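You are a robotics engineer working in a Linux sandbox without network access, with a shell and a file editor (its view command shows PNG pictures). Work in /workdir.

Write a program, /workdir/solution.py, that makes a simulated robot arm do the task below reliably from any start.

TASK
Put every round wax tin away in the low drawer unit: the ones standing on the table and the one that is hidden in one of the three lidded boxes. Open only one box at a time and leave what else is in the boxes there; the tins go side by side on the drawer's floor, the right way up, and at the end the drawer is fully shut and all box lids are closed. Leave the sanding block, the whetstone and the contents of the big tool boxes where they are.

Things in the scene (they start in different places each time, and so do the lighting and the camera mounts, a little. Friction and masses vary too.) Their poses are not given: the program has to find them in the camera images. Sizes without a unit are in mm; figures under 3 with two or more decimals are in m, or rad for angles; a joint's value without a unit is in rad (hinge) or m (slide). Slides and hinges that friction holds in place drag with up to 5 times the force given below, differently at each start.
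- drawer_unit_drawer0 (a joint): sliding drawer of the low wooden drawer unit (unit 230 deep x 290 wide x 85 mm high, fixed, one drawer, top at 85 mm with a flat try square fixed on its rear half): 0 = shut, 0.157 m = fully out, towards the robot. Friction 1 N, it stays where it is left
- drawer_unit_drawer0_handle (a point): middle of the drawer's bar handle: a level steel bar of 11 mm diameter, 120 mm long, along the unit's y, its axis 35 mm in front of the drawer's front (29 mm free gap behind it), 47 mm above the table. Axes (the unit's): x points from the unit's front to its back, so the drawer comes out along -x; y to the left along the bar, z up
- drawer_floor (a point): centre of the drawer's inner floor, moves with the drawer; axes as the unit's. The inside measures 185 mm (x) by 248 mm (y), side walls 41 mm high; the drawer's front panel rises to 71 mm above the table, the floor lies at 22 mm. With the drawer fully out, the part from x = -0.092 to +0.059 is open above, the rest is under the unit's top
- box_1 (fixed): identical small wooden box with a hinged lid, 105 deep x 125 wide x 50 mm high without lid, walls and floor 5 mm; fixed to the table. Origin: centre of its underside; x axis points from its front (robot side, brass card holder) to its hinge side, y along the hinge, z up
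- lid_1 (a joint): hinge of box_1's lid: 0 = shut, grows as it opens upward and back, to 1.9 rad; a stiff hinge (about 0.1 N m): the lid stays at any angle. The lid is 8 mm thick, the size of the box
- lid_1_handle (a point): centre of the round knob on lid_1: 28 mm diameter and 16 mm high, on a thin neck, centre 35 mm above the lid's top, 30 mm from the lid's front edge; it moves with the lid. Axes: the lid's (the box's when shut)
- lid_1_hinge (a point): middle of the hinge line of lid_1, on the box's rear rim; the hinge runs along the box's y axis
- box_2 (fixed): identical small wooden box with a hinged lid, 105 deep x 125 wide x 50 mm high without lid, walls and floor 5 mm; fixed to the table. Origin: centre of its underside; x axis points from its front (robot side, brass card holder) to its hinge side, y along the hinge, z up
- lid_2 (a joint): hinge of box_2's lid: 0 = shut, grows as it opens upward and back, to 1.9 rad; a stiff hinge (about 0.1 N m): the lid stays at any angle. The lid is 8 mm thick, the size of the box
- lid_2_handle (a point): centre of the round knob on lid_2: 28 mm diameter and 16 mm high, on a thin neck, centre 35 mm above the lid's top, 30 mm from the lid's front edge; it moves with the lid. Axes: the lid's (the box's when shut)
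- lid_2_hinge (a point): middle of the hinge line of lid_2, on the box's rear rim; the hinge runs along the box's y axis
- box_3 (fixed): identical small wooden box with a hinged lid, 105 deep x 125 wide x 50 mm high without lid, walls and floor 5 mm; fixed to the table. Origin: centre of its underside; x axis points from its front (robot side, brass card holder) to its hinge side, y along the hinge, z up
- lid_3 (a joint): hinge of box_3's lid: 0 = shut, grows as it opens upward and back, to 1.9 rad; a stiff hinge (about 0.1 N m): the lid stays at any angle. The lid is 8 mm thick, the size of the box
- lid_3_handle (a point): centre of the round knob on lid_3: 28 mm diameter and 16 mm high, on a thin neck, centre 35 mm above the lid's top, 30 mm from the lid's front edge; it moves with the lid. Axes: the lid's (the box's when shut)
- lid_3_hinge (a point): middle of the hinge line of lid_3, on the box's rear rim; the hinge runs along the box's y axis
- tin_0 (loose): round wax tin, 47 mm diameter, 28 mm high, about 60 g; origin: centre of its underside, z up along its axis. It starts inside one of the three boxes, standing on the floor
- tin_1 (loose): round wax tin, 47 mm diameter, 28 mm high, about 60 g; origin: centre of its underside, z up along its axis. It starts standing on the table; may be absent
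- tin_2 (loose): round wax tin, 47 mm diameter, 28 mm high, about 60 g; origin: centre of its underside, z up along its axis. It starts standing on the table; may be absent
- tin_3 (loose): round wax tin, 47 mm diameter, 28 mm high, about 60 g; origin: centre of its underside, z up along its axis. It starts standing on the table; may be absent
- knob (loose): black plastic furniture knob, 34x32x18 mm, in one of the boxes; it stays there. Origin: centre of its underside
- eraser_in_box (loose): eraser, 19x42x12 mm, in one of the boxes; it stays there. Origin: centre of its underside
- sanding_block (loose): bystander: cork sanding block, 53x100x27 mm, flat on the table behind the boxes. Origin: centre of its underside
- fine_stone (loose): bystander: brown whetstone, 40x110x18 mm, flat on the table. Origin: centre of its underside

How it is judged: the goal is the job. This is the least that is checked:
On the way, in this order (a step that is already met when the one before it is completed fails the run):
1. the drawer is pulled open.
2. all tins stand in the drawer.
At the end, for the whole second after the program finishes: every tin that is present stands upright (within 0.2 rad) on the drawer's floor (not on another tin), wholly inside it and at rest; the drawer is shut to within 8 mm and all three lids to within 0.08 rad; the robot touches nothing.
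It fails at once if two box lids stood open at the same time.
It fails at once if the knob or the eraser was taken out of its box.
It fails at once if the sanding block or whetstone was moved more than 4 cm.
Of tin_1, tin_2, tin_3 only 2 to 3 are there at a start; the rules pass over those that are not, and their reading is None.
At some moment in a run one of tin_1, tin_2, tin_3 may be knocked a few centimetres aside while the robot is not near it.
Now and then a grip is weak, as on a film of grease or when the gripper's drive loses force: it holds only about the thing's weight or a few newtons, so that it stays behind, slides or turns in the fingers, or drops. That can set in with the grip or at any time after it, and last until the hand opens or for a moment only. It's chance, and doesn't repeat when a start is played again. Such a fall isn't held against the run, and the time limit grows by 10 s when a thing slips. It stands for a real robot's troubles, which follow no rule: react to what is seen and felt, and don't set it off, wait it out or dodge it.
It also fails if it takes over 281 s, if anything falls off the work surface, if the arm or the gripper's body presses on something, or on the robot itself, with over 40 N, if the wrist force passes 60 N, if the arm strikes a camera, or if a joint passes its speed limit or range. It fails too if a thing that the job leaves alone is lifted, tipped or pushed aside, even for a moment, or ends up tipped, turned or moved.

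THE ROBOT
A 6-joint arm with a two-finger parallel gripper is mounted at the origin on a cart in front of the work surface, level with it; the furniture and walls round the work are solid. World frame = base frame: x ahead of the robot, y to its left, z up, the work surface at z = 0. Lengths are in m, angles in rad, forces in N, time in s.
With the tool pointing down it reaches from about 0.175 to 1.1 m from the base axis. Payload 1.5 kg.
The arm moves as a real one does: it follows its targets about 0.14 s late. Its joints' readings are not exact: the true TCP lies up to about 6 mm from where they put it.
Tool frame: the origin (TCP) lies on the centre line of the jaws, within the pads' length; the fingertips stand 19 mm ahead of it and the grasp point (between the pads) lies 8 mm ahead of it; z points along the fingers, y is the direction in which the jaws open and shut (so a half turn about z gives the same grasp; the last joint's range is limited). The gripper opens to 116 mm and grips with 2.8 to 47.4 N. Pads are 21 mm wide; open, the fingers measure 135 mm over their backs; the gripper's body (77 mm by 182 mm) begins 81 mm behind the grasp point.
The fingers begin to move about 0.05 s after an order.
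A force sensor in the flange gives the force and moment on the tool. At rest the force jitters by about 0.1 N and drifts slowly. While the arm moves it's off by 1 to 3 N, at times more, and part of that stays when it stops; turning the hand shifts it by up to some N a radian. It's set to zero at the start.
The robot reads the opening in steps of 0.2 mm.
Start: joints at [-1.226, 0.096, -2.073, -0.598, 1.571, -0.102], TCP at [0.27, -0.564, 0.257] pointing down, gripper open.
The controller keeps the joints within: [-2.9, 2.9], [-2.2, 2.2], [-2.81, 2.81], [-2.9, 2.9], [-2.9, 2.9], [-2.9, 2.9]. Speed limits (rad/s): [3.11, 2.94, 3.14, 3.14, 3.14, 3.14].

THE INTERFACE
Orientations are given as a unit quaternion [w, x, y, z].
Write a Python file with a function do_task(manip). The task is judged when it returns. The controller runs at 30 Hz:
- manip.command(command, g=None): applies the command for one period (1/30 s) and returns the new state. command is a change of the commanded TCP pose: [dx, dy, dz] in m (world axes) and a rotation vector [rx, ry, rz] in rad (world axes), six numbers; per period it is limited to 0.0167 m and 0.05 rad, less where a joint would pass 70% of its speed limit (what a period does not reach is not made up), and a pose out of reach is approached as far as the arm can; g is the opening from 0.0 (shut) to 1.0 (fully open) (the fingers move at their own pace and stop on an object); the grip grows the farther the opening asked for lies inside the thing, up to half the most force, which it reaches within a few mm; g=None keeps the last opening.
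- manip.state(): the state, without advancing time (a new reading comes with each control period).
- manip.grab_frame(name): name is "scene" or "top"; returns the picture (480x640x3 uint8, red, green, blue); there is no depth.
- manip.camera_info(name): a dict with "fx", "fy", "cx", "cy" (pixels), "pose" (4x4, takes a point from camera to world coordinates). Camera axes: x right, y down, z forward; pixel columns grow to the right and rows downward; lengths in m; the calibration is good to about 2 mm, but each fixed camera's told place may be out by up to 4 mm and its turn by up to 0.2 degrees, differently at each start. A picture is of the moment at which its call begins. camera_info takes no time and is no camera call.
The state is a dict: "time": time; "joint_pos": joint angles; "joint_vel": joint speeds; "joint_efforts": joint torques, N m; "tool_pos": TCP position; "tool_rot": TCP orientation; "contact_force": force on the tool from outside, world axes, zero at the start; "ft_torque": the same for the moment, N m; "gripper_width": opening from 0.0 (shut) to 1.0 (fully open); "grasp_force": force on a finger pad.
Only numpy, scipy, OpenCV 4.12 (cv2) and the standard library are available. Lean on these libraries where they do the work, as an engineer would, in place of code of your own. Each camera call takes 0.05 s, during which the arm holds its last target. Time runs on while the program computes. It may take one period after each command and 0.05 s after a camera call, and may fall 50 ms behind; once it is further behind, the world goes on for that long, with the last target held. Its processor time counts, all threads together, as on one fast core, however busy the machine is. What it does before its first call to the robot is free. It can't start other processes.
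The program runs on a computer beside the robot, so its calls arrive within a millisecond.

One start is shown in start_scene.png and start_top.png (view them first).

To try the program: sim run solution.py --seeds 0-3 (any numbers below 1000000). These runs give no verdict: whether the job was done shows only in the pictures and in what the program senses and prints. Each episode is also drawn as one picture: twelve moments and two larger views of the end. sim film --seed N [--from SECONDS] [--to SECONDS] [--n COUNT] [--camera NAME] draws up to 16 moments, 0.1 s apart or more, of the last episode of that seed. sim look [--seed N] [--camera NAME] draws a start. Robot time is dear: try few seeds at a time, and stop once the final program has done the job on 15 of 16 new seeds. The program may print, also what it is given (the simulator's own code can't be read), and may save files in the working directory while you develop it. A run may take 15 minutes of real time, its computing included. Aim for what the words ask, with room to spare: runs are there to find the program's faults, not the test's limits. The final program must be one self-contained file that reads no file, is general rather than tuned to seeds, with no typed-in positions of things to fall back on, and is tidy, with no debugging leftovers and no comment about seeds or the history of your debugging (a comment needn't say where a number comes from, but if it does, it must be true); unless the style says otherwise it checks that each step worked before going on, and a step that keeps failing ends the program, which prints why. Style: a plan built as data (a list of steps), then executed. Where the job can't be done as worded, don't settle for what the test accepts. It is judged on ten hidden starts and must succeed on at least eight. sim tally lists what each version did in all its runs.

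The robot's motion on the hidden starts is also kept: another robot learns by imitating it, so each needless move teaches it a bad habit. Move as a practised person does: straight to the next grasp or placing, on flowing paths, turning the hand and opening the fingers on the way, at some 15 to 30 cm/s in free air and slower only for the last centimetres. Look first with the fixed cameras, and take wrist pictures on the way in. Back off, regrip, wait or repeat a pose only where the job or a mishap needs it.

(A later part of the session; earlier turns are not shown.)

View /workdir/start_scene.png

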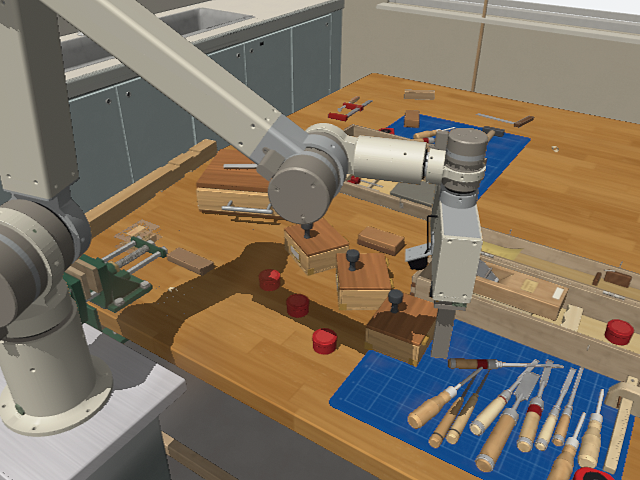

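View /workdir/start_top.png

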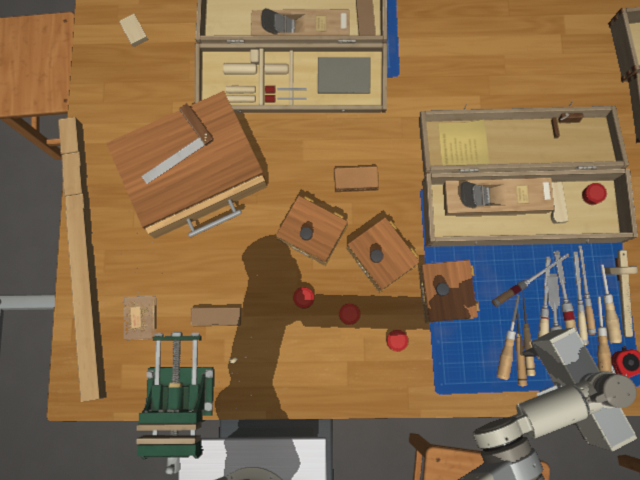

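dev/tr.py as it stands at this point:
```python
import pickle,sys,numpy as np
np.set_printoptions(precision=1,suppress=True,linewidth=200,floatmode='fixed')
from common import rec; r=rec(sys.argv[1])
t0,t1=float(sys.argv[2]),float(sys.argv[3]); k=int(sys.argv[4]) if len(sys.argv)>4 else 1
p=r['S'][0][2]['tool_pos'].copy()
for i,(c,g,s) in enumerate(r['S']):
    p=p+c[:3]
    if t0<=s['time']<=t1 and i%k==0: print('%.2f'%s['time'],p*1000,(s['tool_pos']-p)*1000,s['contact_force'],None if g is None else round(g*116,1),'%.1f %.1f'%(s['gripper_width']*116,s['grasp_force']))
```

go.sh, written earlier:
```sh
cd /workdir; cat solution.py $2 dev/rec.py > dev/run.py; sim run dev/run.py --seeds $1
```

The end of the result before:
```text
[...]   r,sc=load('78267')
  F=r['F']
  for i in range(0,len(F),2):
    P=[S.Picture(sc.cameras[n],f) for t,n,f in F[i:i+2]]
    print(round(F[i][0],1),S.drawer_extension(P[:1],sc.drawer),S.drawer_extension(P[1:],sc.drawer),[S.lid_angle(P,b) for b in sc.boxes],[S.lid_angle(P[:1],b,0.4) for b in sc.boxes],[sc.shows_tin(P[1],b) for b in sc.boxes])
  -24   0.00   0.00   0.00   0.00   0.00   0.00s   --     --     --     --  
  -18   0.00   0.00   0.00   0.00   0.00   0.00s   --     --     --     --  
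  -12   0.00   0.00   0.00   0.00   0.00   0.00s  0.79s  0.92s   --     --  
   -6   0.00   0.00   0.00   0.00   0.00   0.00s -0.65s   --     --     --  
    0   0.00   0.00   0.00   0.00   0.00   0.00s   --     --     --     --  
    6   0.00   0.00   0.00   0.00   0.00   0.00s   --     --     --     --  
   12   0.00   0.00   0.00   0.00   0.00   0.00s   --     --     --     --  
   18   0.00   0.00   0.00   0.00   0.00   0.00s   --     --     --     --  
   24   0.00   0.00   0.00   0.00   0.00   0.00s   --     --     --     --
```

```bash
cd /workdir; awk 'length>120{print FILENAME":"FNR": "length}' solution.py; for c in $(grep -oE '\b[A-Z][A-Z_]{2,}\b' solution.py | sort -u); do n=$(grep -c "\b$c\b" solution.py); [ $n -lt 2 ] && echo unused? $c; done; for f in $(grep -oP 'def \K\w+' solution.py | sort -u); do n=$(grep -c "\b$f\b" solution.py); [ $n -lt 2 ] && echo unused? $f; done
(cat dev/log.py; echo "SALT=2; PROB=dict(tin=0.5,knob=0.0,bar=0.0)"; cat dev/inj.py) > dev/li.py; bash dev/go.sh 10-12 dev/li.py; bash dev/go.sh 142 dev/log.py
```

```text
solution.py:196: 123
solution.py:248: 123
solution.py:962: 127
solution.py:1203: 126
unused? CHAIN_APPROX_NONE
unused? INTER_LINEAR
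unused? KMEANS_PP_CENTERS
unused? MORPH_OPEN
unused? RETR_LIST
unused? TCP
unused? TERM_CRITERIA_MAX_ITER
unused? do_task
seed 10: ran (42.2 s)
  peaks (forces smoothed over 0.04 s; joint_speed as a share of its limit): {'wrist_N': 33.14, 'joint_speed': 0.37}
  printed:
      0.00 /workdir/data/s05329.pkl
      0.00    snags [[109.417 120.196]]
      4.10    resid 1.0 offset [ 2.369 -2.765  0.   ]
      6.18    resid 1.0 offset [ 3.102 -2.567  0.   ]
      6.37    ext 150.0
      6.37 open the drawer: done
      6.37 check the opening: done
      8.82    resid -3.0 offset [ 3.392 -5.618  0.   ]
     10.93 search box 1: done
     12.85    resid -2.4 offset [ 1.336 -6.009  0.   ]
     14.30 search box 2: done
     14.30    lids [(0.0, 0.01, ''), (1.77, None, ''), (0.0, 0.01, '')]
     14.30    grasp [ 0.545 -0.276  0.024] turn 0.00 open 0.069
     16.73    spot [-0.02   0.062 -1.571] room 15.0 ext 150.0 hold [2.513 0.    0.519] grip 23.7 tilt 0.00
     20.03 put the hidden tin away: done
     20.03    lids [(0.01, 0.01, ''), (1.77, 1.78, ''), (0.01, 0.0, '')]
     25.15 shut the box: done
     25.15    grasp [ 0.507 -0.114  0.019] turn 0.39 open 0.069
     27.40    spot [-0.02   0.    -1.571] room 15.0 ext 150.0 hold [ 1.829  0.    -0.095] grip 23.7 tilt 0.00
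     29.43    INJECT tin [0.601 0.084 0.061]
     29.80 put tin 2 away: done
     29.80    grasp [ 0.347 -0.312  0.019] turn 0.00 open 0.069
     33.12    spot [-0.02  -0.062 -1.571] room 15.4 ext 150.0 hold [-0.599  0.    -1.194] grip 23.7 tilt 0.00
     36.18 put tin 3 away: done
     37.95    stowed [-19.622 -62.614] err [ 1.066 -1.569] 0.98
     37.95    stowed [-18.465  -1.43 ] err [ 2.648 -1.808] 0.98
     37.95    stowed [-20.257  61.702] err [ 2.024 -1.06 ] 0.97
     37.95 inspect the work: done
     40.70 shut the drawer: done
     40.70 all tins are put away
seed 11: ran (48.88 s, 0.07 s of it while the program computed)
  peaks (forces smoothed over 0.04 s; joint_speed as a share of its limit): {'wrist_N': 27.73, 'joint_speed': 0.37}
  printed:
      0.00 /workdir/data/s72483.pkl
      0.00    snags []
      4.17    resid 6.0 offset [ 6.739 -1.692  0.   ]
      4.86    resid 2.0 offset [ 8.212 -1.324  0.   ]
      5.04    ext 130.9
      5.04 open the drawer: done
      5.04 check the opening: done
      7.46    resid -0.0 offset [ 8.213 -1.351  0.   ]
      9.61 search box 1: done
     11.56    resid -1.2 offset [ 7.273 -1.569  0.   ]
     13.71 search box 2: done
     15.72    resid -0.7 offset [ 6.633 -1.29   0.   ]
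     17.18 search box 3: done
     17.18    lids [(0.0, 0.0, ''), (0.0, 0.0, ''), (1.76, None, '')]
     17.18    grasp [ 0.446 -0.435  0.024] turn 0.00 open 0.069
     19.57    spot [-0.03   0.062 -1.571] room 15.0 ext 130.9 hold [3.196 0.    1.037] grip 23.7 tilt 0.00
     20.77    INJECT tin [ 0.478 -0.305  0.156]
     21.21 put the hidden tin away: attempt 1 failed, the tin slipped from the fingers
     21.57    lids [(0.0, 0.01, ''), (0.0, 0.0, ''), (1.76, 1.72, '')]
     21.57    grasp [ 0.337 -0.295  0.019] turn 0.00 open 0.069
     23.73    spot [-0.03   0.062 -1.571] room 15.0 ext 130.9 hold [ 0.423  0.    -0.649] grip 23.7 tilt 0.00
     27.09 put the hidden tin away: done
     27.09    lids [(0.01, 0.0, ''), (0.0, 0.0, ''), (1.72, 1.72, '')]
     32.88 shut the box: done
     32.88 put tin 2 away: attempt 1 failed, the tin is not seen standing upright
     36.08    stowed [22.455 60.943] err [53.888 -2.029] 0.99
     36.08    grasp [ 0.426 -0.097  0.019] turn 0.00 open 0.069
     38.79    spot [-0.03   0.    -1.571] room 15.0 ext 130.5 hold [-0.539 -0.    -0.997] grip 23.7 tilt 0.00
     38.89    INJECT tin [ 0.433 -0.099  0.028]
     39.33 put tin 2 away: attempt 2 failed, the tin slipped from the fingers
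     39.69    grasp [ 0.426 -0.098  0.019] turn 0.00 open 0.069
     41.14    spot [-0.03   0.    -1.571] room 15.0 ext 130.5 hold [ 0.866  0.    -0.172] grip 23.7 tilt 0.00
     43.61 put tin 2 away: done
     43.61 put tin 3 away: attempt 1 failed, the tin is not seen standing upright
     45.67    stowed [22.947 60.799] err [ 1.991 -0.144] 0.99
     45.67    stowed [-31.621  -0.632] err [-1.81  -1.057] 1.0
     45.67 put tin 3 away: attempt 2 failed, the tin is not seen standing upright
     46.17    stowed [22.947 60.799] err [0. 0.] 0.99
     46.17    stowed [-31.576  -0.509] err [0.045 0.123] 1.0
     46.17 put tin 3 away: attempt 3 failed, the tin is not seen standing upright
     46.58    stowed [22.995 60.747] err [ 0.048 -0.051] 0.99
     46.58    stowed [-31.621  -0.632] err [-0.045 -0.123] 1.0
     46.58 put tin 3 away: attempt 4 failed, the tin is not seen standing upright
     46.98    stowed [22.908 60.728] err [-0.087 -0.019] 1.0
     46.98    stowed [-31.556  -0.622] err [0.065 0.01 ] 1.0
     46.98 put tin 3 away: attempt 5 failed, the tin is not seen standing upright
     47.38    stowed [23.093 60.833] err [0.186 0.105] 0.99
     47.38    stowed [-31.606  -0.637] err [-0.05  -0.014] 1.0
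     47.38 stopped: could not put tin 3 away in 5 attempts
seed 12: ran (45.38 s, 0.1 s of it while the program computed)
  peaks (forces smoothed over 0.04 s; joint_speed as a share of its limit): {'wrist_N': 26.12, 'joint_speed': 0.4}
  printed:
      0.00 /workdir/data/s04759.pkl
      0.00    snags []
      4.30    resid 1.5 offset [ 2.801 -2.638  0.   ]
      4.98    resid 2.0 offset [ 4.263 -2.231  0.   ]
      5.17    ext 124.5
      5.17 open the drawer: done
      5.17 check the opening: done
      7.65    resid -1.2 offset [ 4.337 -3.529  0.   ]
      9.10 search box 1: done
      9.10    lids [(1.77, None, ''), (0.0, 0.0, ''), (0.0, 0.0, '')]
      9.10    grasp [ 0.595 -0.139  0.024] turn 0.00 open 0.069
     11.53    spot [-0.033  0.089 -1.571] room 12.0 ext 124.5 hold [ 3.282 -0.     0.944] grip 23.7 tilt 0.00
     11.77    INJECT tin [ 0.599 -0.141  0.035]
     12.23 put the hidden tin away: attempt 1 failed, the tin slipped from the fingers
     12.60    lids [(1.77, 1.76, ''), (0.0, 0.0, ''), (0.0, 0.0, '')]
     12.60    grasp [ 0.595 -0.139  0.024] turn 0.00 open 0.069
     14.27    spot [-0.033  0.089 -1.571] room 12.0 ext 124.5 hold [-2.724  0.    -2.152] grip 23.7 tilt 0.00
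     17.20 put the hidden tin away: done
     17.20    lids [(1.76, 1.76, ''), (0.0, 0.0, ''), (0.0, 0.0, '')]
     22.12 shut the box: done
     22.12    grasp [ 0.508 -0.073  0.019] turn 0.00 open 0.069
     24.50    spot [-0.033  0.03  -1.571] room 12.0 ext 124.5 hold [1.661 0.    0.274] grip 23.7 tilt 0.00
     26.93 put tin 2 away: done
     26.93    grasp [ 0.396 -0.214  0.019] turn 0.00 open 0.069
     30.08    spot [-0.033 -0.03  -1.571] room 12.0 ext 124.5 hold [-0.244  0.    -0.878] grip 23.7 tilt 0.00
     32.98 put tin 3 away: done
     32.98    grasp [ 0.373 -0.323  0.019] turn 0.00 open 0.069
     36.30    spot [-0.033 -0.089 -1.571] room 12.0 ext 124.5 hold [-0.754  0.    -1.134] grip 23.7 tilt 0.00
     39.63 put tin 4 away: done
     41.40    stowed [-30.935 -89.562] err [ 2.502 -1.818] 0.96
     41.40    stowed [-28.158 -31.668] err [ 3.898 -2.614] 0.97
     41.40    stowed [-27.172  28.462] err [ 5.175 -1.142] 0.98
     41.40    stowed [-25.895  87.364] err [ 5.967 -1.595] 0.95
     41.40 inspect the work: done
     43.88 shut the drawer: done
     43.88 all tins are put away
seed 10 drawn, picture: /workdir/pics/film_45_10.png
seed 11 drawn, picture: /workdir/pics/film_45_11.png
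seed 12 drawn, picture: /workdir/pics/film_45_12.png
3 run
seed 142: stopped at 42.35 s: the force at the wrist passed 60 N (42.35 s, 0.05 s of it while the program computed)
  peaks (forces smoothed over 0.04 s; joint_speed as a share of its limit): {'wrist_N': 60.03, 'joint_speed': 0.39}
  printed:
      0.00 /workdir/data/s79451.pkl
      0.00    snags [[49.397 61.674]]
      4.05    resid 4.0 offset [ 4.768 -1.491  0.   ]
      4.97    resid -0.0 offset [ 4.768 -1.491  0.   ]
      5.15    ext 53.0
      5.15 open the drawer: done
      5.15 check the opening: done
      7.37    resid -1.7 offset [ 5.041 -3.28   0.   ]
      8.82 search box 1: done
      8.82    lids [(1.75, None, ''), (0.0, 0.0, ''), (0.0, 0.0, '')]
      8.82    grasp [ 0.608 -0.134  0.024] turn 0.00 open 0.061
     11.15    spot [-0.069  0.059 -0.393] room 0.2 ext 53.0 hold [ 3.886 -0.     1.316] grip 23.7 tilt 0.00
     15.48 put the hidden tin away: attempt 1 failed, the tin would not go into the drawer
     17.32    lids [(1.75, 1.71, ''), (0.0, 0.0, ''), (0.0, 0.0, '')]
     17.32    stowed [-60.052  60.021] err [0. 0.] 1.0
     17.32    lids [(1.71, 1.71, ''), (0.0, 0.0, ''), (0.0, 0.0, '')]
     22.13 shut the box: done
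     22.13    grasp [ 0.449 -0.084  0.019] turn 0.00 open 0.069
     24.48    spot [-0.069  0.    -0.393] room 0.0 ext 52.5 hold [ 1.693  0.    -0.453] grip 23.7 tilt 0.00
     27.45 put tin 2 away: attempt 1 failed, the tin would not go into the drawer
     29.38    stowed [-60.718  -0.832] err [ -0.666 -60.854] 1.0
     29.38    stowed [-60.53   64.147] err [-0.478  4.126] 1.0
     29.38    grasp [ 0.339 -0.29   0.019] turn 0.00 open 0.069
     32.23    spot [-0.069 -0.059 -0.393] room 0.0 ext 52.5 hold [-1.919  0.    -1.8  ] grip 23.7 tilt 0.00
     37.77 put tin 3 away: attempt 1 failed, the tin would not go into the drawer
     39.87    stowed [-70.418 -63.075] err [ -9.7   -62.243] 0.98
     39.87    stowed [-60.966   1.049] err [-0.248  1.882] 1.0
     39.87    stowed [-60.458  64.119] err [ 0.072 -0.027] 1.0
     41.60    stowed [-70.591 -62.999] err [-0.172  0.076] 0.99
     41.60    stowed [-60.955   0.987] err [ 0.011 -0.062] 1.0
     41.60    stowed [-60.121  64.124] err [0.337 0.004] 0.97
     41.60 inspect the work: done
     42.15 shut the drawer: attempt 1 failed, the hand ran into something
seed 142 drawn, picture: /workdir/pics/film_46_142.png
1 run
```

View /workdir/pics/film_45_11.png

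View /workdir/pics/film_46_142.png

```bash
cd /workdir; python3 dev/tr.py 79451 41.3 42.4 1; python3 dev/tr.py 79451 12.8 15.6 2; echo; python3 dev/tr.py 72483 25.2 28.2 2
```

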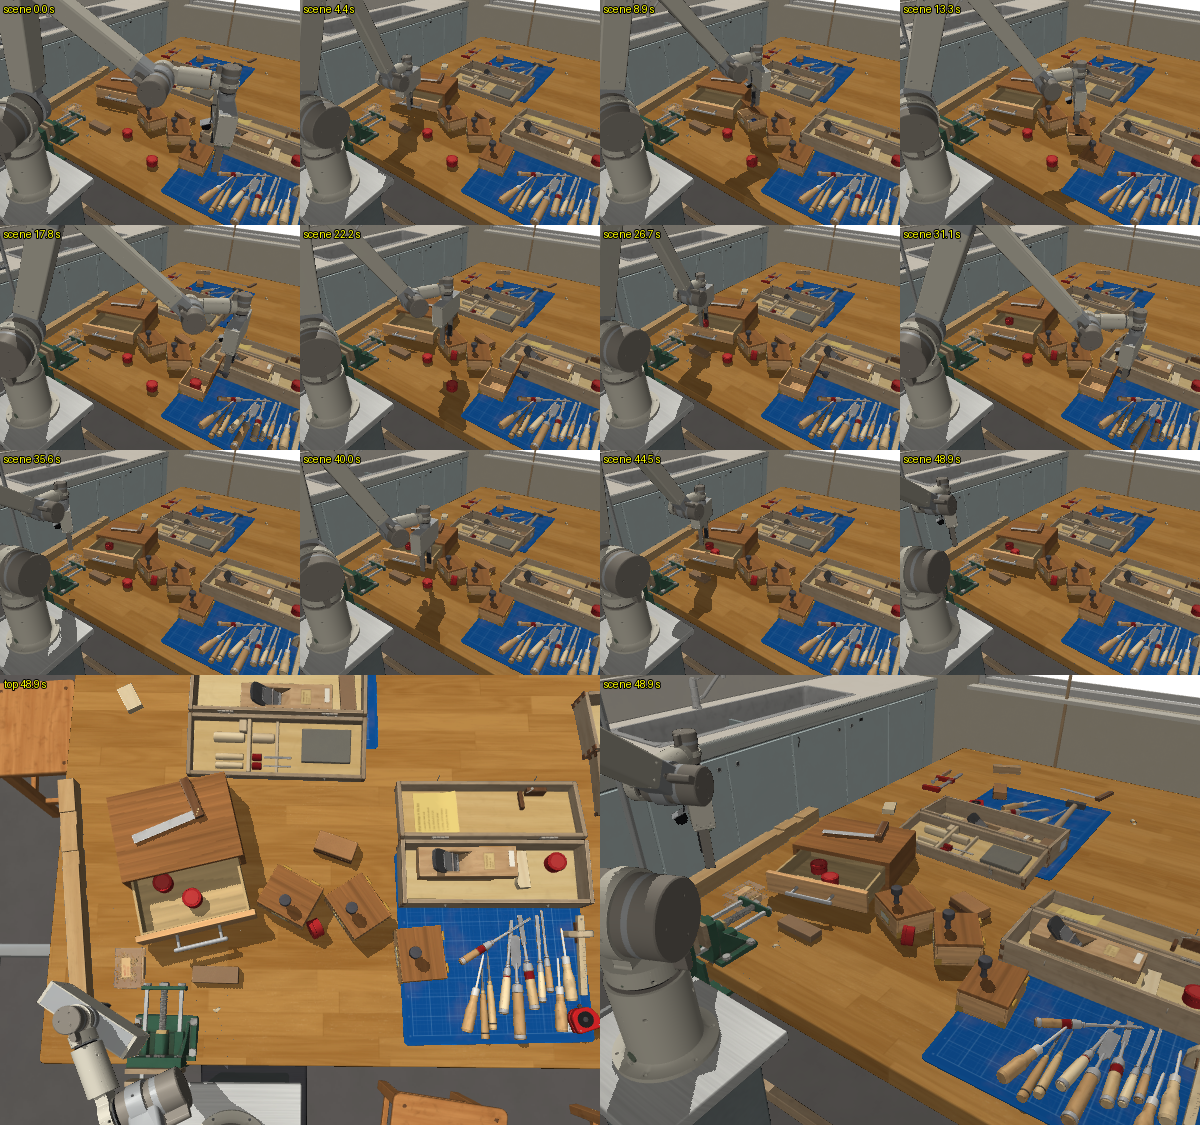

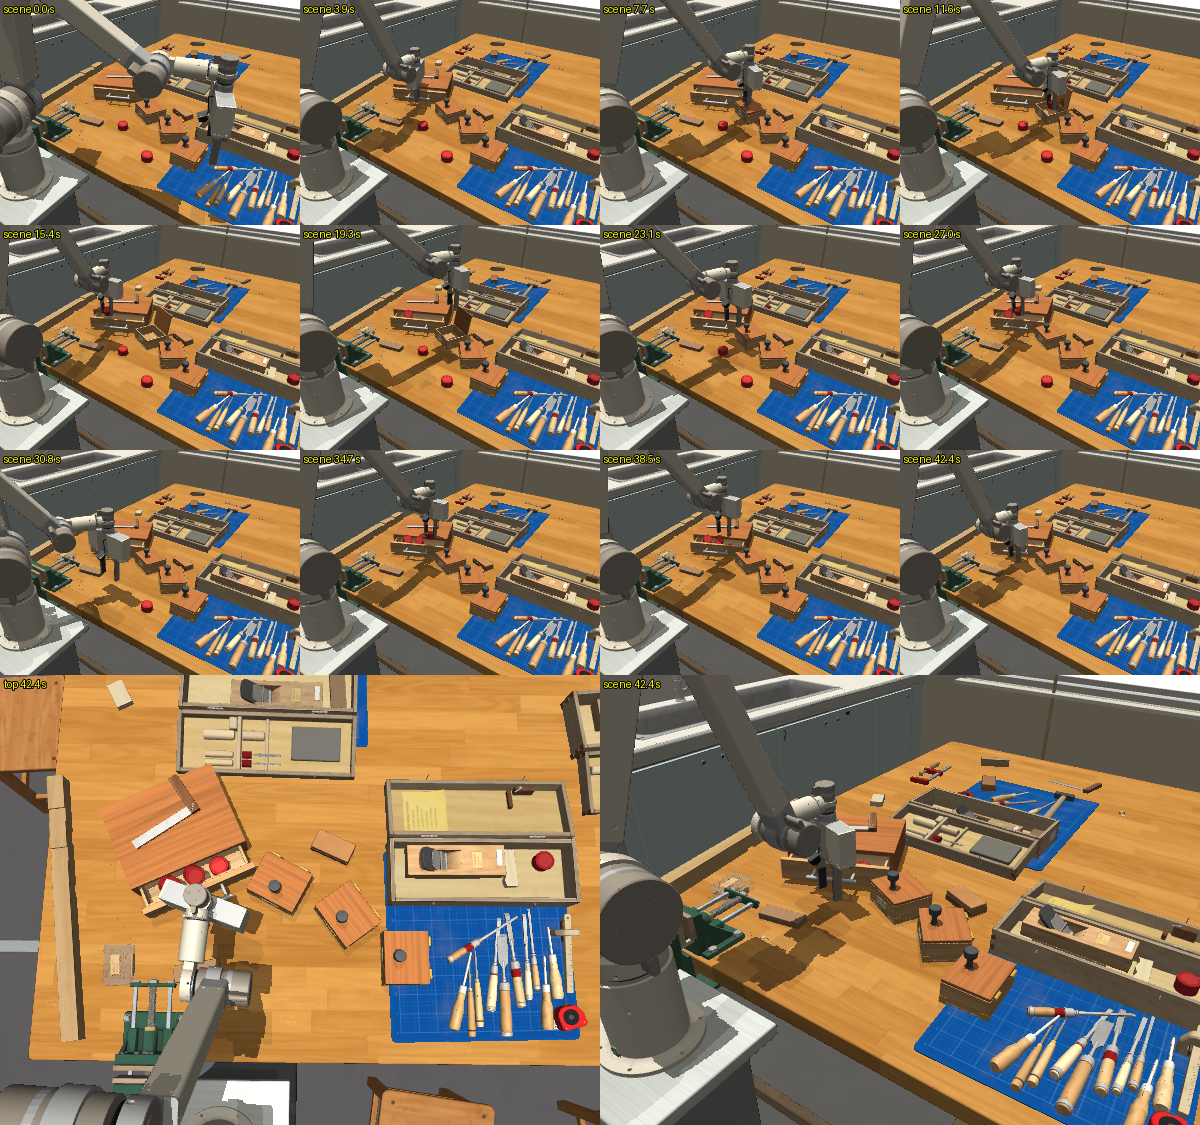

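```text
41.30 [508.9  16.0  69.9] [-5.7  3.0 12.2] [-2.4 -0.6  0.6] 55.0 55.1 0.0
41.33 [509.1  16.0  67.6] [-5.9  2.9 10.2] [-2.0 -0.7  0.4] 55.0 55.1 0.0
41.37 [509.3  16.0  65.3] [-6.2  2.8  8.8] [-2.1 -0.8  0.0] 55.0 55.1 0.0
41.40 [509.5  15.9  63.0] [-6.3  2.8  8.0] [-2.1 -1.1 -0.3] 55.0 55.1 0.0
41.43 [509.5  15.9  60.8] [-6.1  2.7  7.7] [-2.1 -0.5  0.2] 55.0 55.1 0.0
41.47 [509.5  15.9  58.5] [-5.7  2.6  7.7] [-2.1 -0.2 -0.1] 55.0 55.1 0.0
41.50 [509.5  16.0  56.2] [-5.0  2.3  8.0] [-2.4 -0.4  0.2] 55.0 55.1 0.0
41.53 [509.3  16.0  54.0] [-4.1  1.9  8.4] [-1.4 -0.8  0.4] 55.0 55.1 0.0
41.57 [509.0  16.2  52.7] [-2.9  1.5  7.9] [-2.1 -0.4  0.4] 55.0 55.1 0.0
41.60 [508.6  16.3  52.0] [-1.8  1.0  6.8] [-1.9 -0.8  1.0] 55.0 55.1 0.0
41.68 [508.1  17.0  52.0] [-0.5 -0.2  2.7] [-1.1 -0.7  0.6] 55.0 55.1 0.0
41.72 [508.8  17.9  52.0] [-1.3 -1.2  1.6] [-1.5 -0.6  0.4] 55.0 55.1 0.0
41.75 [510.7  19.1  52.0] [-3.2 -2.4  0.9] [-1.6 -0.5  0.3] 55.0 55.1 0.0
41.78 [513.6  20.6  52.0] [-6.0 -4.0  0.5] [-2.0 -0.9  0.1] 55.0 55.1 0.0
41.82 [517.4  22.6  52.0] [-9.4 -6.0  0.4] [-2.4 -1.0  0.3] 55.0 55.1 0.0
41.85 [522.1  24.8  52.0] [-12.7  -8.2   0.6] [-2.3 -1.3  0.1] 55.0 55.1 0.0
41.88 [526.8  27.0  52.0] [-15.2 -10.0   0.9] [-2.8 -1.0 -0.7] 55.0 55.1 0.0
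41.92 [531.6  29.3  52.0] [-16.4 -11.3   1.6] [-2.5 -1.2 -0.0] 55.0 55.1 0.0
41.95 [536.4  31.5  52.0] [-16.9 -12.1   2.2] [-2.4 -1.3 -0.1] 55.0 55.1 0.0
41.98 [540.9  33.6  52.0] [-17.2 -12.3   2.2] [-8.9 -4.8  1.9] 55.0 55.1 4.2
42.02 [544.8  35.4  52.0] [-17.7 -12.2   1.4] [-17.2  -9.2   5.0] 55.0 54.9 9.4
42.05 [535.9  29.2  52.7] [-6.4 -4.8 -0.7] [-31.0 -16.2  14.8] 55.0 54.9 17.3
42.08 [527.0  23.1  53.4] [ 4.0  1.9 -2.7] [-55.7 -24.0  41.8] 55.0 54.7 30.6
42.12 [526.6  22.9  53.7] [ 4.3  2.1 -3.9] [-47.8 -24.3  35.2] 55.0 54.5 26.3
42.15 [530.8  24.9  49.9] [-0.2 -0.1  0.1] [-42.6 -19.5  33.3] 55.0 54.5 22.9
42.18 [530.8  24.9  49.9] [-0.7 -0.4  0.1] [-33.2 -15.9  26.4] 65.5 54.7 17.9
42.22 [530.8  24.9  49.9] [-0.9 -0.7  0.1] [-33.3 -15.7  24.3] 65.5 55.2 17.6
42.25 [530.8  24.9  49.9] [-1.0 -1.4  0.1] [-38.6 -22.3  26.3] 65.5 57.4 21.6
42.28 [530.8  24.9  49.9] [-1.3 -2.5 -0.0] [-43.0 -28.4  29.5] 65.5 60.7 24.7
42.32 [530.8  24.9  50.6] [-1.5 -3.4 -0.8] [-44.2 -30.4  31.8] 65.5 62.9 26.2
12.82 [596.9 127.4 125.1] [-0.4 -8.2 14.4] [-2.3 -1.0 -0.8] 45.1 45.5 14.8
12.88 [597.1 127.4 116.7] [ 0.1 -3.6 18.2] [-3.1 -1.1  0.4] 45.1 45.5 14.8
12.95 [597.0 127.4 111.6] [ 1.2 -2.0 16.2] [-2.5 -0.9 -0.1] 45.1 45.5 14.8
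13.02 [596.7 127.4 106.9] [ 2.0 -1.7 13.2] [-2.3 -1.1 -0.6] 45.1 45.5 14.8
13.08 [596.5 127.4 102.3] [ 2.8 -1.7 11.7] [-2.5 -1.1 -0.5] 45.1 45.5 14.8
13.15 [596.1 127.4  97.6] [ 4.3 -1.5 12.1] [-4.2 -1.6  6.1] 45.1 45.5 14.7
13.22 [599.9 126.2 109.7] [ 1.4 -0.3 -3.2] [-7.2 -4.9 10.8] 45.1 45.5 14.9
13.28 [600.2 126.1 105.6] [ 0.9 -0.3  0.2] [-4.0 -3.6  6.8] 45.1 45.5 14.9
13.35 [599.4 126.3 107.6] [ 1.7 -0.5 -1.8] [-4.3 -3.5  6.1] 45.1 45.5 14.9
13.42 [598.6 126.3 110.2] [ 2.2 -0.4 -4.5] [-2.4 -3.0  6.0] 45.1 45.5 14.9
13.48 [598.3 126.1 110.6] [ 1.8 -0.3 -4.7] [-2.1 -1.4  1.5] 45.1 45.5 14.9
13.55 [597.9 126.0 110.8] [ 1.2 -0.3 -3.9] [-1.9 -1.5 -0.9] 45.1 45.5 14.9
13.62 [597.5 126.0 110.4] [ 1.8 -0.3 -1.7] [-2.6 -1.5 -0.8] 45.1 45.5 14.9
13.68 [596.9 125.9 109.7] [ 2.7 -0.2  0.9] [-2.6 -1.7 -0.9] 45.1 45.5 14.9
13.75 [596.2 125.8 108.9] [ 3.6 -0.1  2.7] [-2.0 -1.6 -0.5] 45.1 45.5 14.9
13.82 [595.7 125.8 108.0] [ 3.4 -0.1  3.2] [-2.0 -1.7 -0.6] 45.1 45.5 14.9
13.88 [595.7 125.8 107.2] [ 1.8 -0.2  2.9] [-2.6 -1.5 -0.5] 45.1 45.5 14.9
13.95 [596.0 125.8 106.3] [ 0.0 -0.4  2.6] [-2.4 -1.0 -0.5] 45.1 45.5 14.9
14.02 [596.4 125.8 105.5] [-1.0 -0.5  3.0] [-2.6 -1.3 -0.6] 45.1 45.5 14.9
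14.08 [596.6 125.9 104.6] [-0.5 -0.5  4.4] [-2.4 -1.7 -0.1] 45.1 45.5 14.9
14.15 [596.4 125.8 103.8] [ 0.3 -0.4  5.1] [-2.3 -1.5 -0.3] 45.1 45.5 14.9
14.22 [596.2 125.8 102.9] [ 0.5 -0.4  4.8] [-2.1 -1.5 -0.3] 45.1 45.5 14.9
14.28 [596.0 125.8 101.1] [ 0.7 -0.4  5.2] [-2.3 -1.5  0.1] 45.1 45.5 14.9
14.35 [595.8 125.8  98.8] [ 1.1 -0.4  6.1] [-5.0 -2.5  3.0] 45.1 45.5 14.9
14.42 [597.0 125.6 104.2] [ 0.3 -0.1 -0.8] [-8.5 -4.1  8.4] 45.1 45.5 15.1
14.48 [596.8 125.5 102.5] [ 0.2 -0.1 -0.1] [-6.8 -4.6  6.2] 45.1 45.5 15.0
14.55 [596.6 125.5 104.5] [ 0.4 -0.1 -2.1] [-6.5 -4.6  6.5] 45.1 45.5 15.0
14.62 [595.9 125.4 107.0] [ 1.1 -0.0 -4.5] [-5.8 -4.7  5.8] 45.1 45.5 15.0
14.68 [595.2 125.3 107.4] [ 1.6  0.2 -4.3] [-2.6 -1.8  0.8] 45.1 45.5 14.9
14.75 [594.8 125.1 106.9] [ 1.4  0.3 -2.7] [-2.2 -2.1 -1.0] 45.1 45.5 15.0
14.82 [594.6 125.0 106.0] [ 1.5  0.4 -0.3] [-2.3 -1.6 -0.8] 45.1 45.5 15.0
14.88 [594.3 124.9 105.2] [1.3 0.4 1.2] [-2.7 -2.0 -0.8] 45.1 45.5 15.0
14.95 [594.2 124.9 104.3] [0.7 0.4 1.7] [-2.3 -2.1 -0.9] 45.1 45.5 15.0
15.02 [594.3 124.8 103.5] [-0.0  0.4  2.1] [-2.2 -1.6 -0.8] 45.1 45.5 15.0
15.08 [594.4 124.8 102.6] [-0.6  0.4  2.7] [-2.7 -1.7 -0.6] 45.1 45.5 15.0
15.15 [594.5 124.8 101.7] [-0.7  0.4  3.5] [-2.3 -1.6 -0.6] 45.1 45.5 15.0
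15.22 [594.5 124.7 100.9] [-0.5  0.4  4.5] [-2.4 -1.9 -0.7] 45.1 45.5 15.0
15.28 [594.4 124.7 100.0] [0.2 0.6 4.9] [-2.3 -1.8 -0.6] 45.1 45.5 15.0
15.35 [594.1 124.6  98.3] [0.6 0.7 5.4] [-2.3 -1.5 -0.8] 45.1 45.5 15.0
15.42 [593.9 124.5  95.9] [0.9 0.8 6.3] [-4.1 -1.9  2.4] 45.1 45.5 15.0
15.48 [594.6 125.1 101.3] [-0.2  0.2 -1.2] [-7.5 -3.5  6.0] 45.1 45.5 15.0
15.55 [594.7 125.2 101.3] [-0.8  0.0 -2.5] [-3.0 -1.8 -0.1] 56.5 46.0 1.0

25.23 [484.3  -2.3 126.5] [-14.8 -39.1  -2.2] [-0.2 -0.3  0.2] 45.1 45.5 12.8
25.29 [492.1  14.3 129.1] [-14.8 -39.0  -2.1] [-1.4 -1.0 -0.8] 45.1 45.5 12.8
25.36 [500.0  30.9 131.8] [-14.9 -39.0  -2.1] [-2.1 -0.8 -0.8] 45.1 45.5 12.8
25.43 [507.9  47.4 134.4] [-15.0 -39.0  -2.2] [-0.8 -0.6 -1.2] 45.1 45.5 12.8
25.49 [515.9  64.0 137.1] [-15.0 -39.0  -2.2] [-1.8 -1.3 -0.6] 45.1 45.5 12.8
25.56 [523.8  80.6 139.7] [-14.9 -39.0  -2.1] [-1.3 -0.2  0.0] 45.1 45.5 12.8
25.62 [531.8  97.2 142.3] [-14.8 -39.0  -2.1] [ 0.1  0.3 -1.0] 45.1 45.5 12.8
25.69 [539.7 113.7 145.0] [-14.7 -39.1  -2.1] [-0.8  0.8 -0.4] 45.1 45.5 12.8
25.76 [547.6 130.3 147.6] [-14.6 -39.1  -2.1] [-0.4  0.5 -0.6] 45.1 45.5 12.8
25.82 [555.0 145.8 148.6] [-14.0 -38.0  -0.4] [-0.9  0.3  0.0] 45.1 45.5 12.8
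25.89 [560.4 157.2 144.8] [-11.3 -33.2   5.8] [-1.1  0.4 -0.5] 45.1 45.5 12.8
25.96 [563.7 164.4 136.6] [ -6.8 -25.7  14.8] [-0.7  1.0  0.5] 45.1 45.5 12.8
26.02 [565.1 168.0 123.2] [ -3.2 -17.8  24.5] [-0.3  0.7 -0.6] 45.1 45.5 12.8
26.09 [565.4 168.3 107.1] [  0.0 -10.3  32.7] [-0.4  1.6  0.9] 45.1 45.5 12.8
26.16 [565.4 168.3  94.5] [ 2.1 -6.1 33.1] [0.3 0.6 0.8] 45.1 45.5 12.8
26.23 [565.4 168.3  85.9] [ 2.9 -4.5 27.6] [-0.2 -0.8 -0.1] 45.1 45.5 12.8
26.29 [565.3 168.4  80.8] [ 3.6 -4.1 20.5] [-0.6 -1.0 -1.3] 45.1 45.5 12.8
26.36 [565.1 168.4  76.1] [ 4.3 -4.0 16.1] [-0.2 -0.2 -1.1] 45.1 45.5 12.8
26.43 [564.8 168.4  71.5] [ 5.2 -3.6 14.7] [-0.5 -0.3 -0.2] 45.1 45.5 12.8
26.49 [564.5 168.1  66.8] [ 5.8 -2.5 14.6] [0.1 0.0 0.6] 45.1 45.5 12.8
26.56 [564.3 167.7  62.2] [ 5.0 -1.4 14.1] [-0.3 -0.0  0.2] 45.1 45.5 12.8
26.62 [564.6 167.3  57.5] [ 3.1 -0.6 13.2] [-0.9 -0.5  0.4] 45.1 45.5 12.8
26.69 [565.3 166.9  52.9] [ 1.2 -0.2 12.2] [-0.8 -0.3 -0.5] 45.1 45.5 12.8
26.76 [565.9 166.7  49.3] [ 0.0  0.0 10.4] [0.1 0.3 0.1] 45.1 45.5 12.8
26.82 [566.4 166.5  48.7] [-1.0  0.2  5.9] [-0.0  0.2 -0.4] 45.1 45.5 12.8
26.89 [567.0 166.3  48.7] [-2.4  0.1  1.8] [-2.1 -0.1  1.8] 45.1 45.5 12.8
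26.96 [565.5 166.7  50.1] [ 0.5 -0.0  0.0] [-1.2  0.3 13.8] 45.1 45.5 12.8
27.02 [565.5 166.6  50.1] [ 0.5  0.1 -0.1] [1.4 0.3 0.9] 56.5 46.0 0.1
27.09 [565.5 166.6  50.1] [ 0.4  0.1 -0.3] [-0.6 -0.3 -0.3] 56.5 51.6 0.0
27.26 [565.5 166.6  52.1] [-0.1  0.0 -2.7] [-0.1 -0.1  0.2] 56.5 56.2 0.0
27.32 [565.6 166.6  58.1] [-0.9 -0.1 -8.8] [-0.4 -0.1 -0.1] 56.5 56.4 0.0
27.39 [565.9 166.6  68.0] [ -1.7  -0.3 -16.8] [-0.5  0.1 -1.3] 56.5 56.4 0.0
27.46 [566.2 166.7  81.9] [ -2.3  -0.4 -24.8] [-0.5  0.4 -1.1] 56.5 56.4 0.0
27.52 [566.1 164.6  98.9] [ -2.3   1.7 -31.9] [-0.8  0.2 -1.4] 56.5 56.4 0.0
27.59 [565.4 157.8 112.2] [ -1.8   8.5 -31.9] [ 0.1 -1.5 -1.1] 56.5 56.4 0.0
27.66 [563.9 146.0 121.4] [ -0.1  18.8 -25.7] [-0.9 -0.0 -0.7] 50.0 55.9 0.0
27.73 [561.2 128.8 126.8] [  4.3  30.6 -15.8] [-1.1  0.7  0.9] 50.0 51.8 0.0
27.79 [557.4 109.9 129.2] [ 8.9 38.6 -6.4] [-0.7  1.4  1.3] 50.0 50.4 0.0
27.86 [553.6  91.3 131.6] [10.9 41.6 -2.1] [0.1 0.5 1.3] 50.0 50.1 0.0
27.93 [550.4  73.1 134.0] [10.3 41.8 -1.3] [ 0.0 -0.1  0.6] 50.0 50.1 0.0
27.99 [547.9  55.0 136.3] [ 8.6 41.3 -1.9] [-0.7  1.6  0.0] 50.0 49.9 0.0
28.06 [545.5  36.9 138.7] [ 7.4 41.0 -2.3] [-1.1  0.4  0.7] 50.0 49.9 0.0
28.12 [543.1  18.7 141.1] [ 7.1 40.8 -2.5] [-0.9  0.9  1.0] 50.0 49.9 0.0
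28.19 [540.4   0.6 143.5] [ 7.4 40.7 -2.5] [-1.1  0.2  0.3] 50.0 49.9 0.0
```

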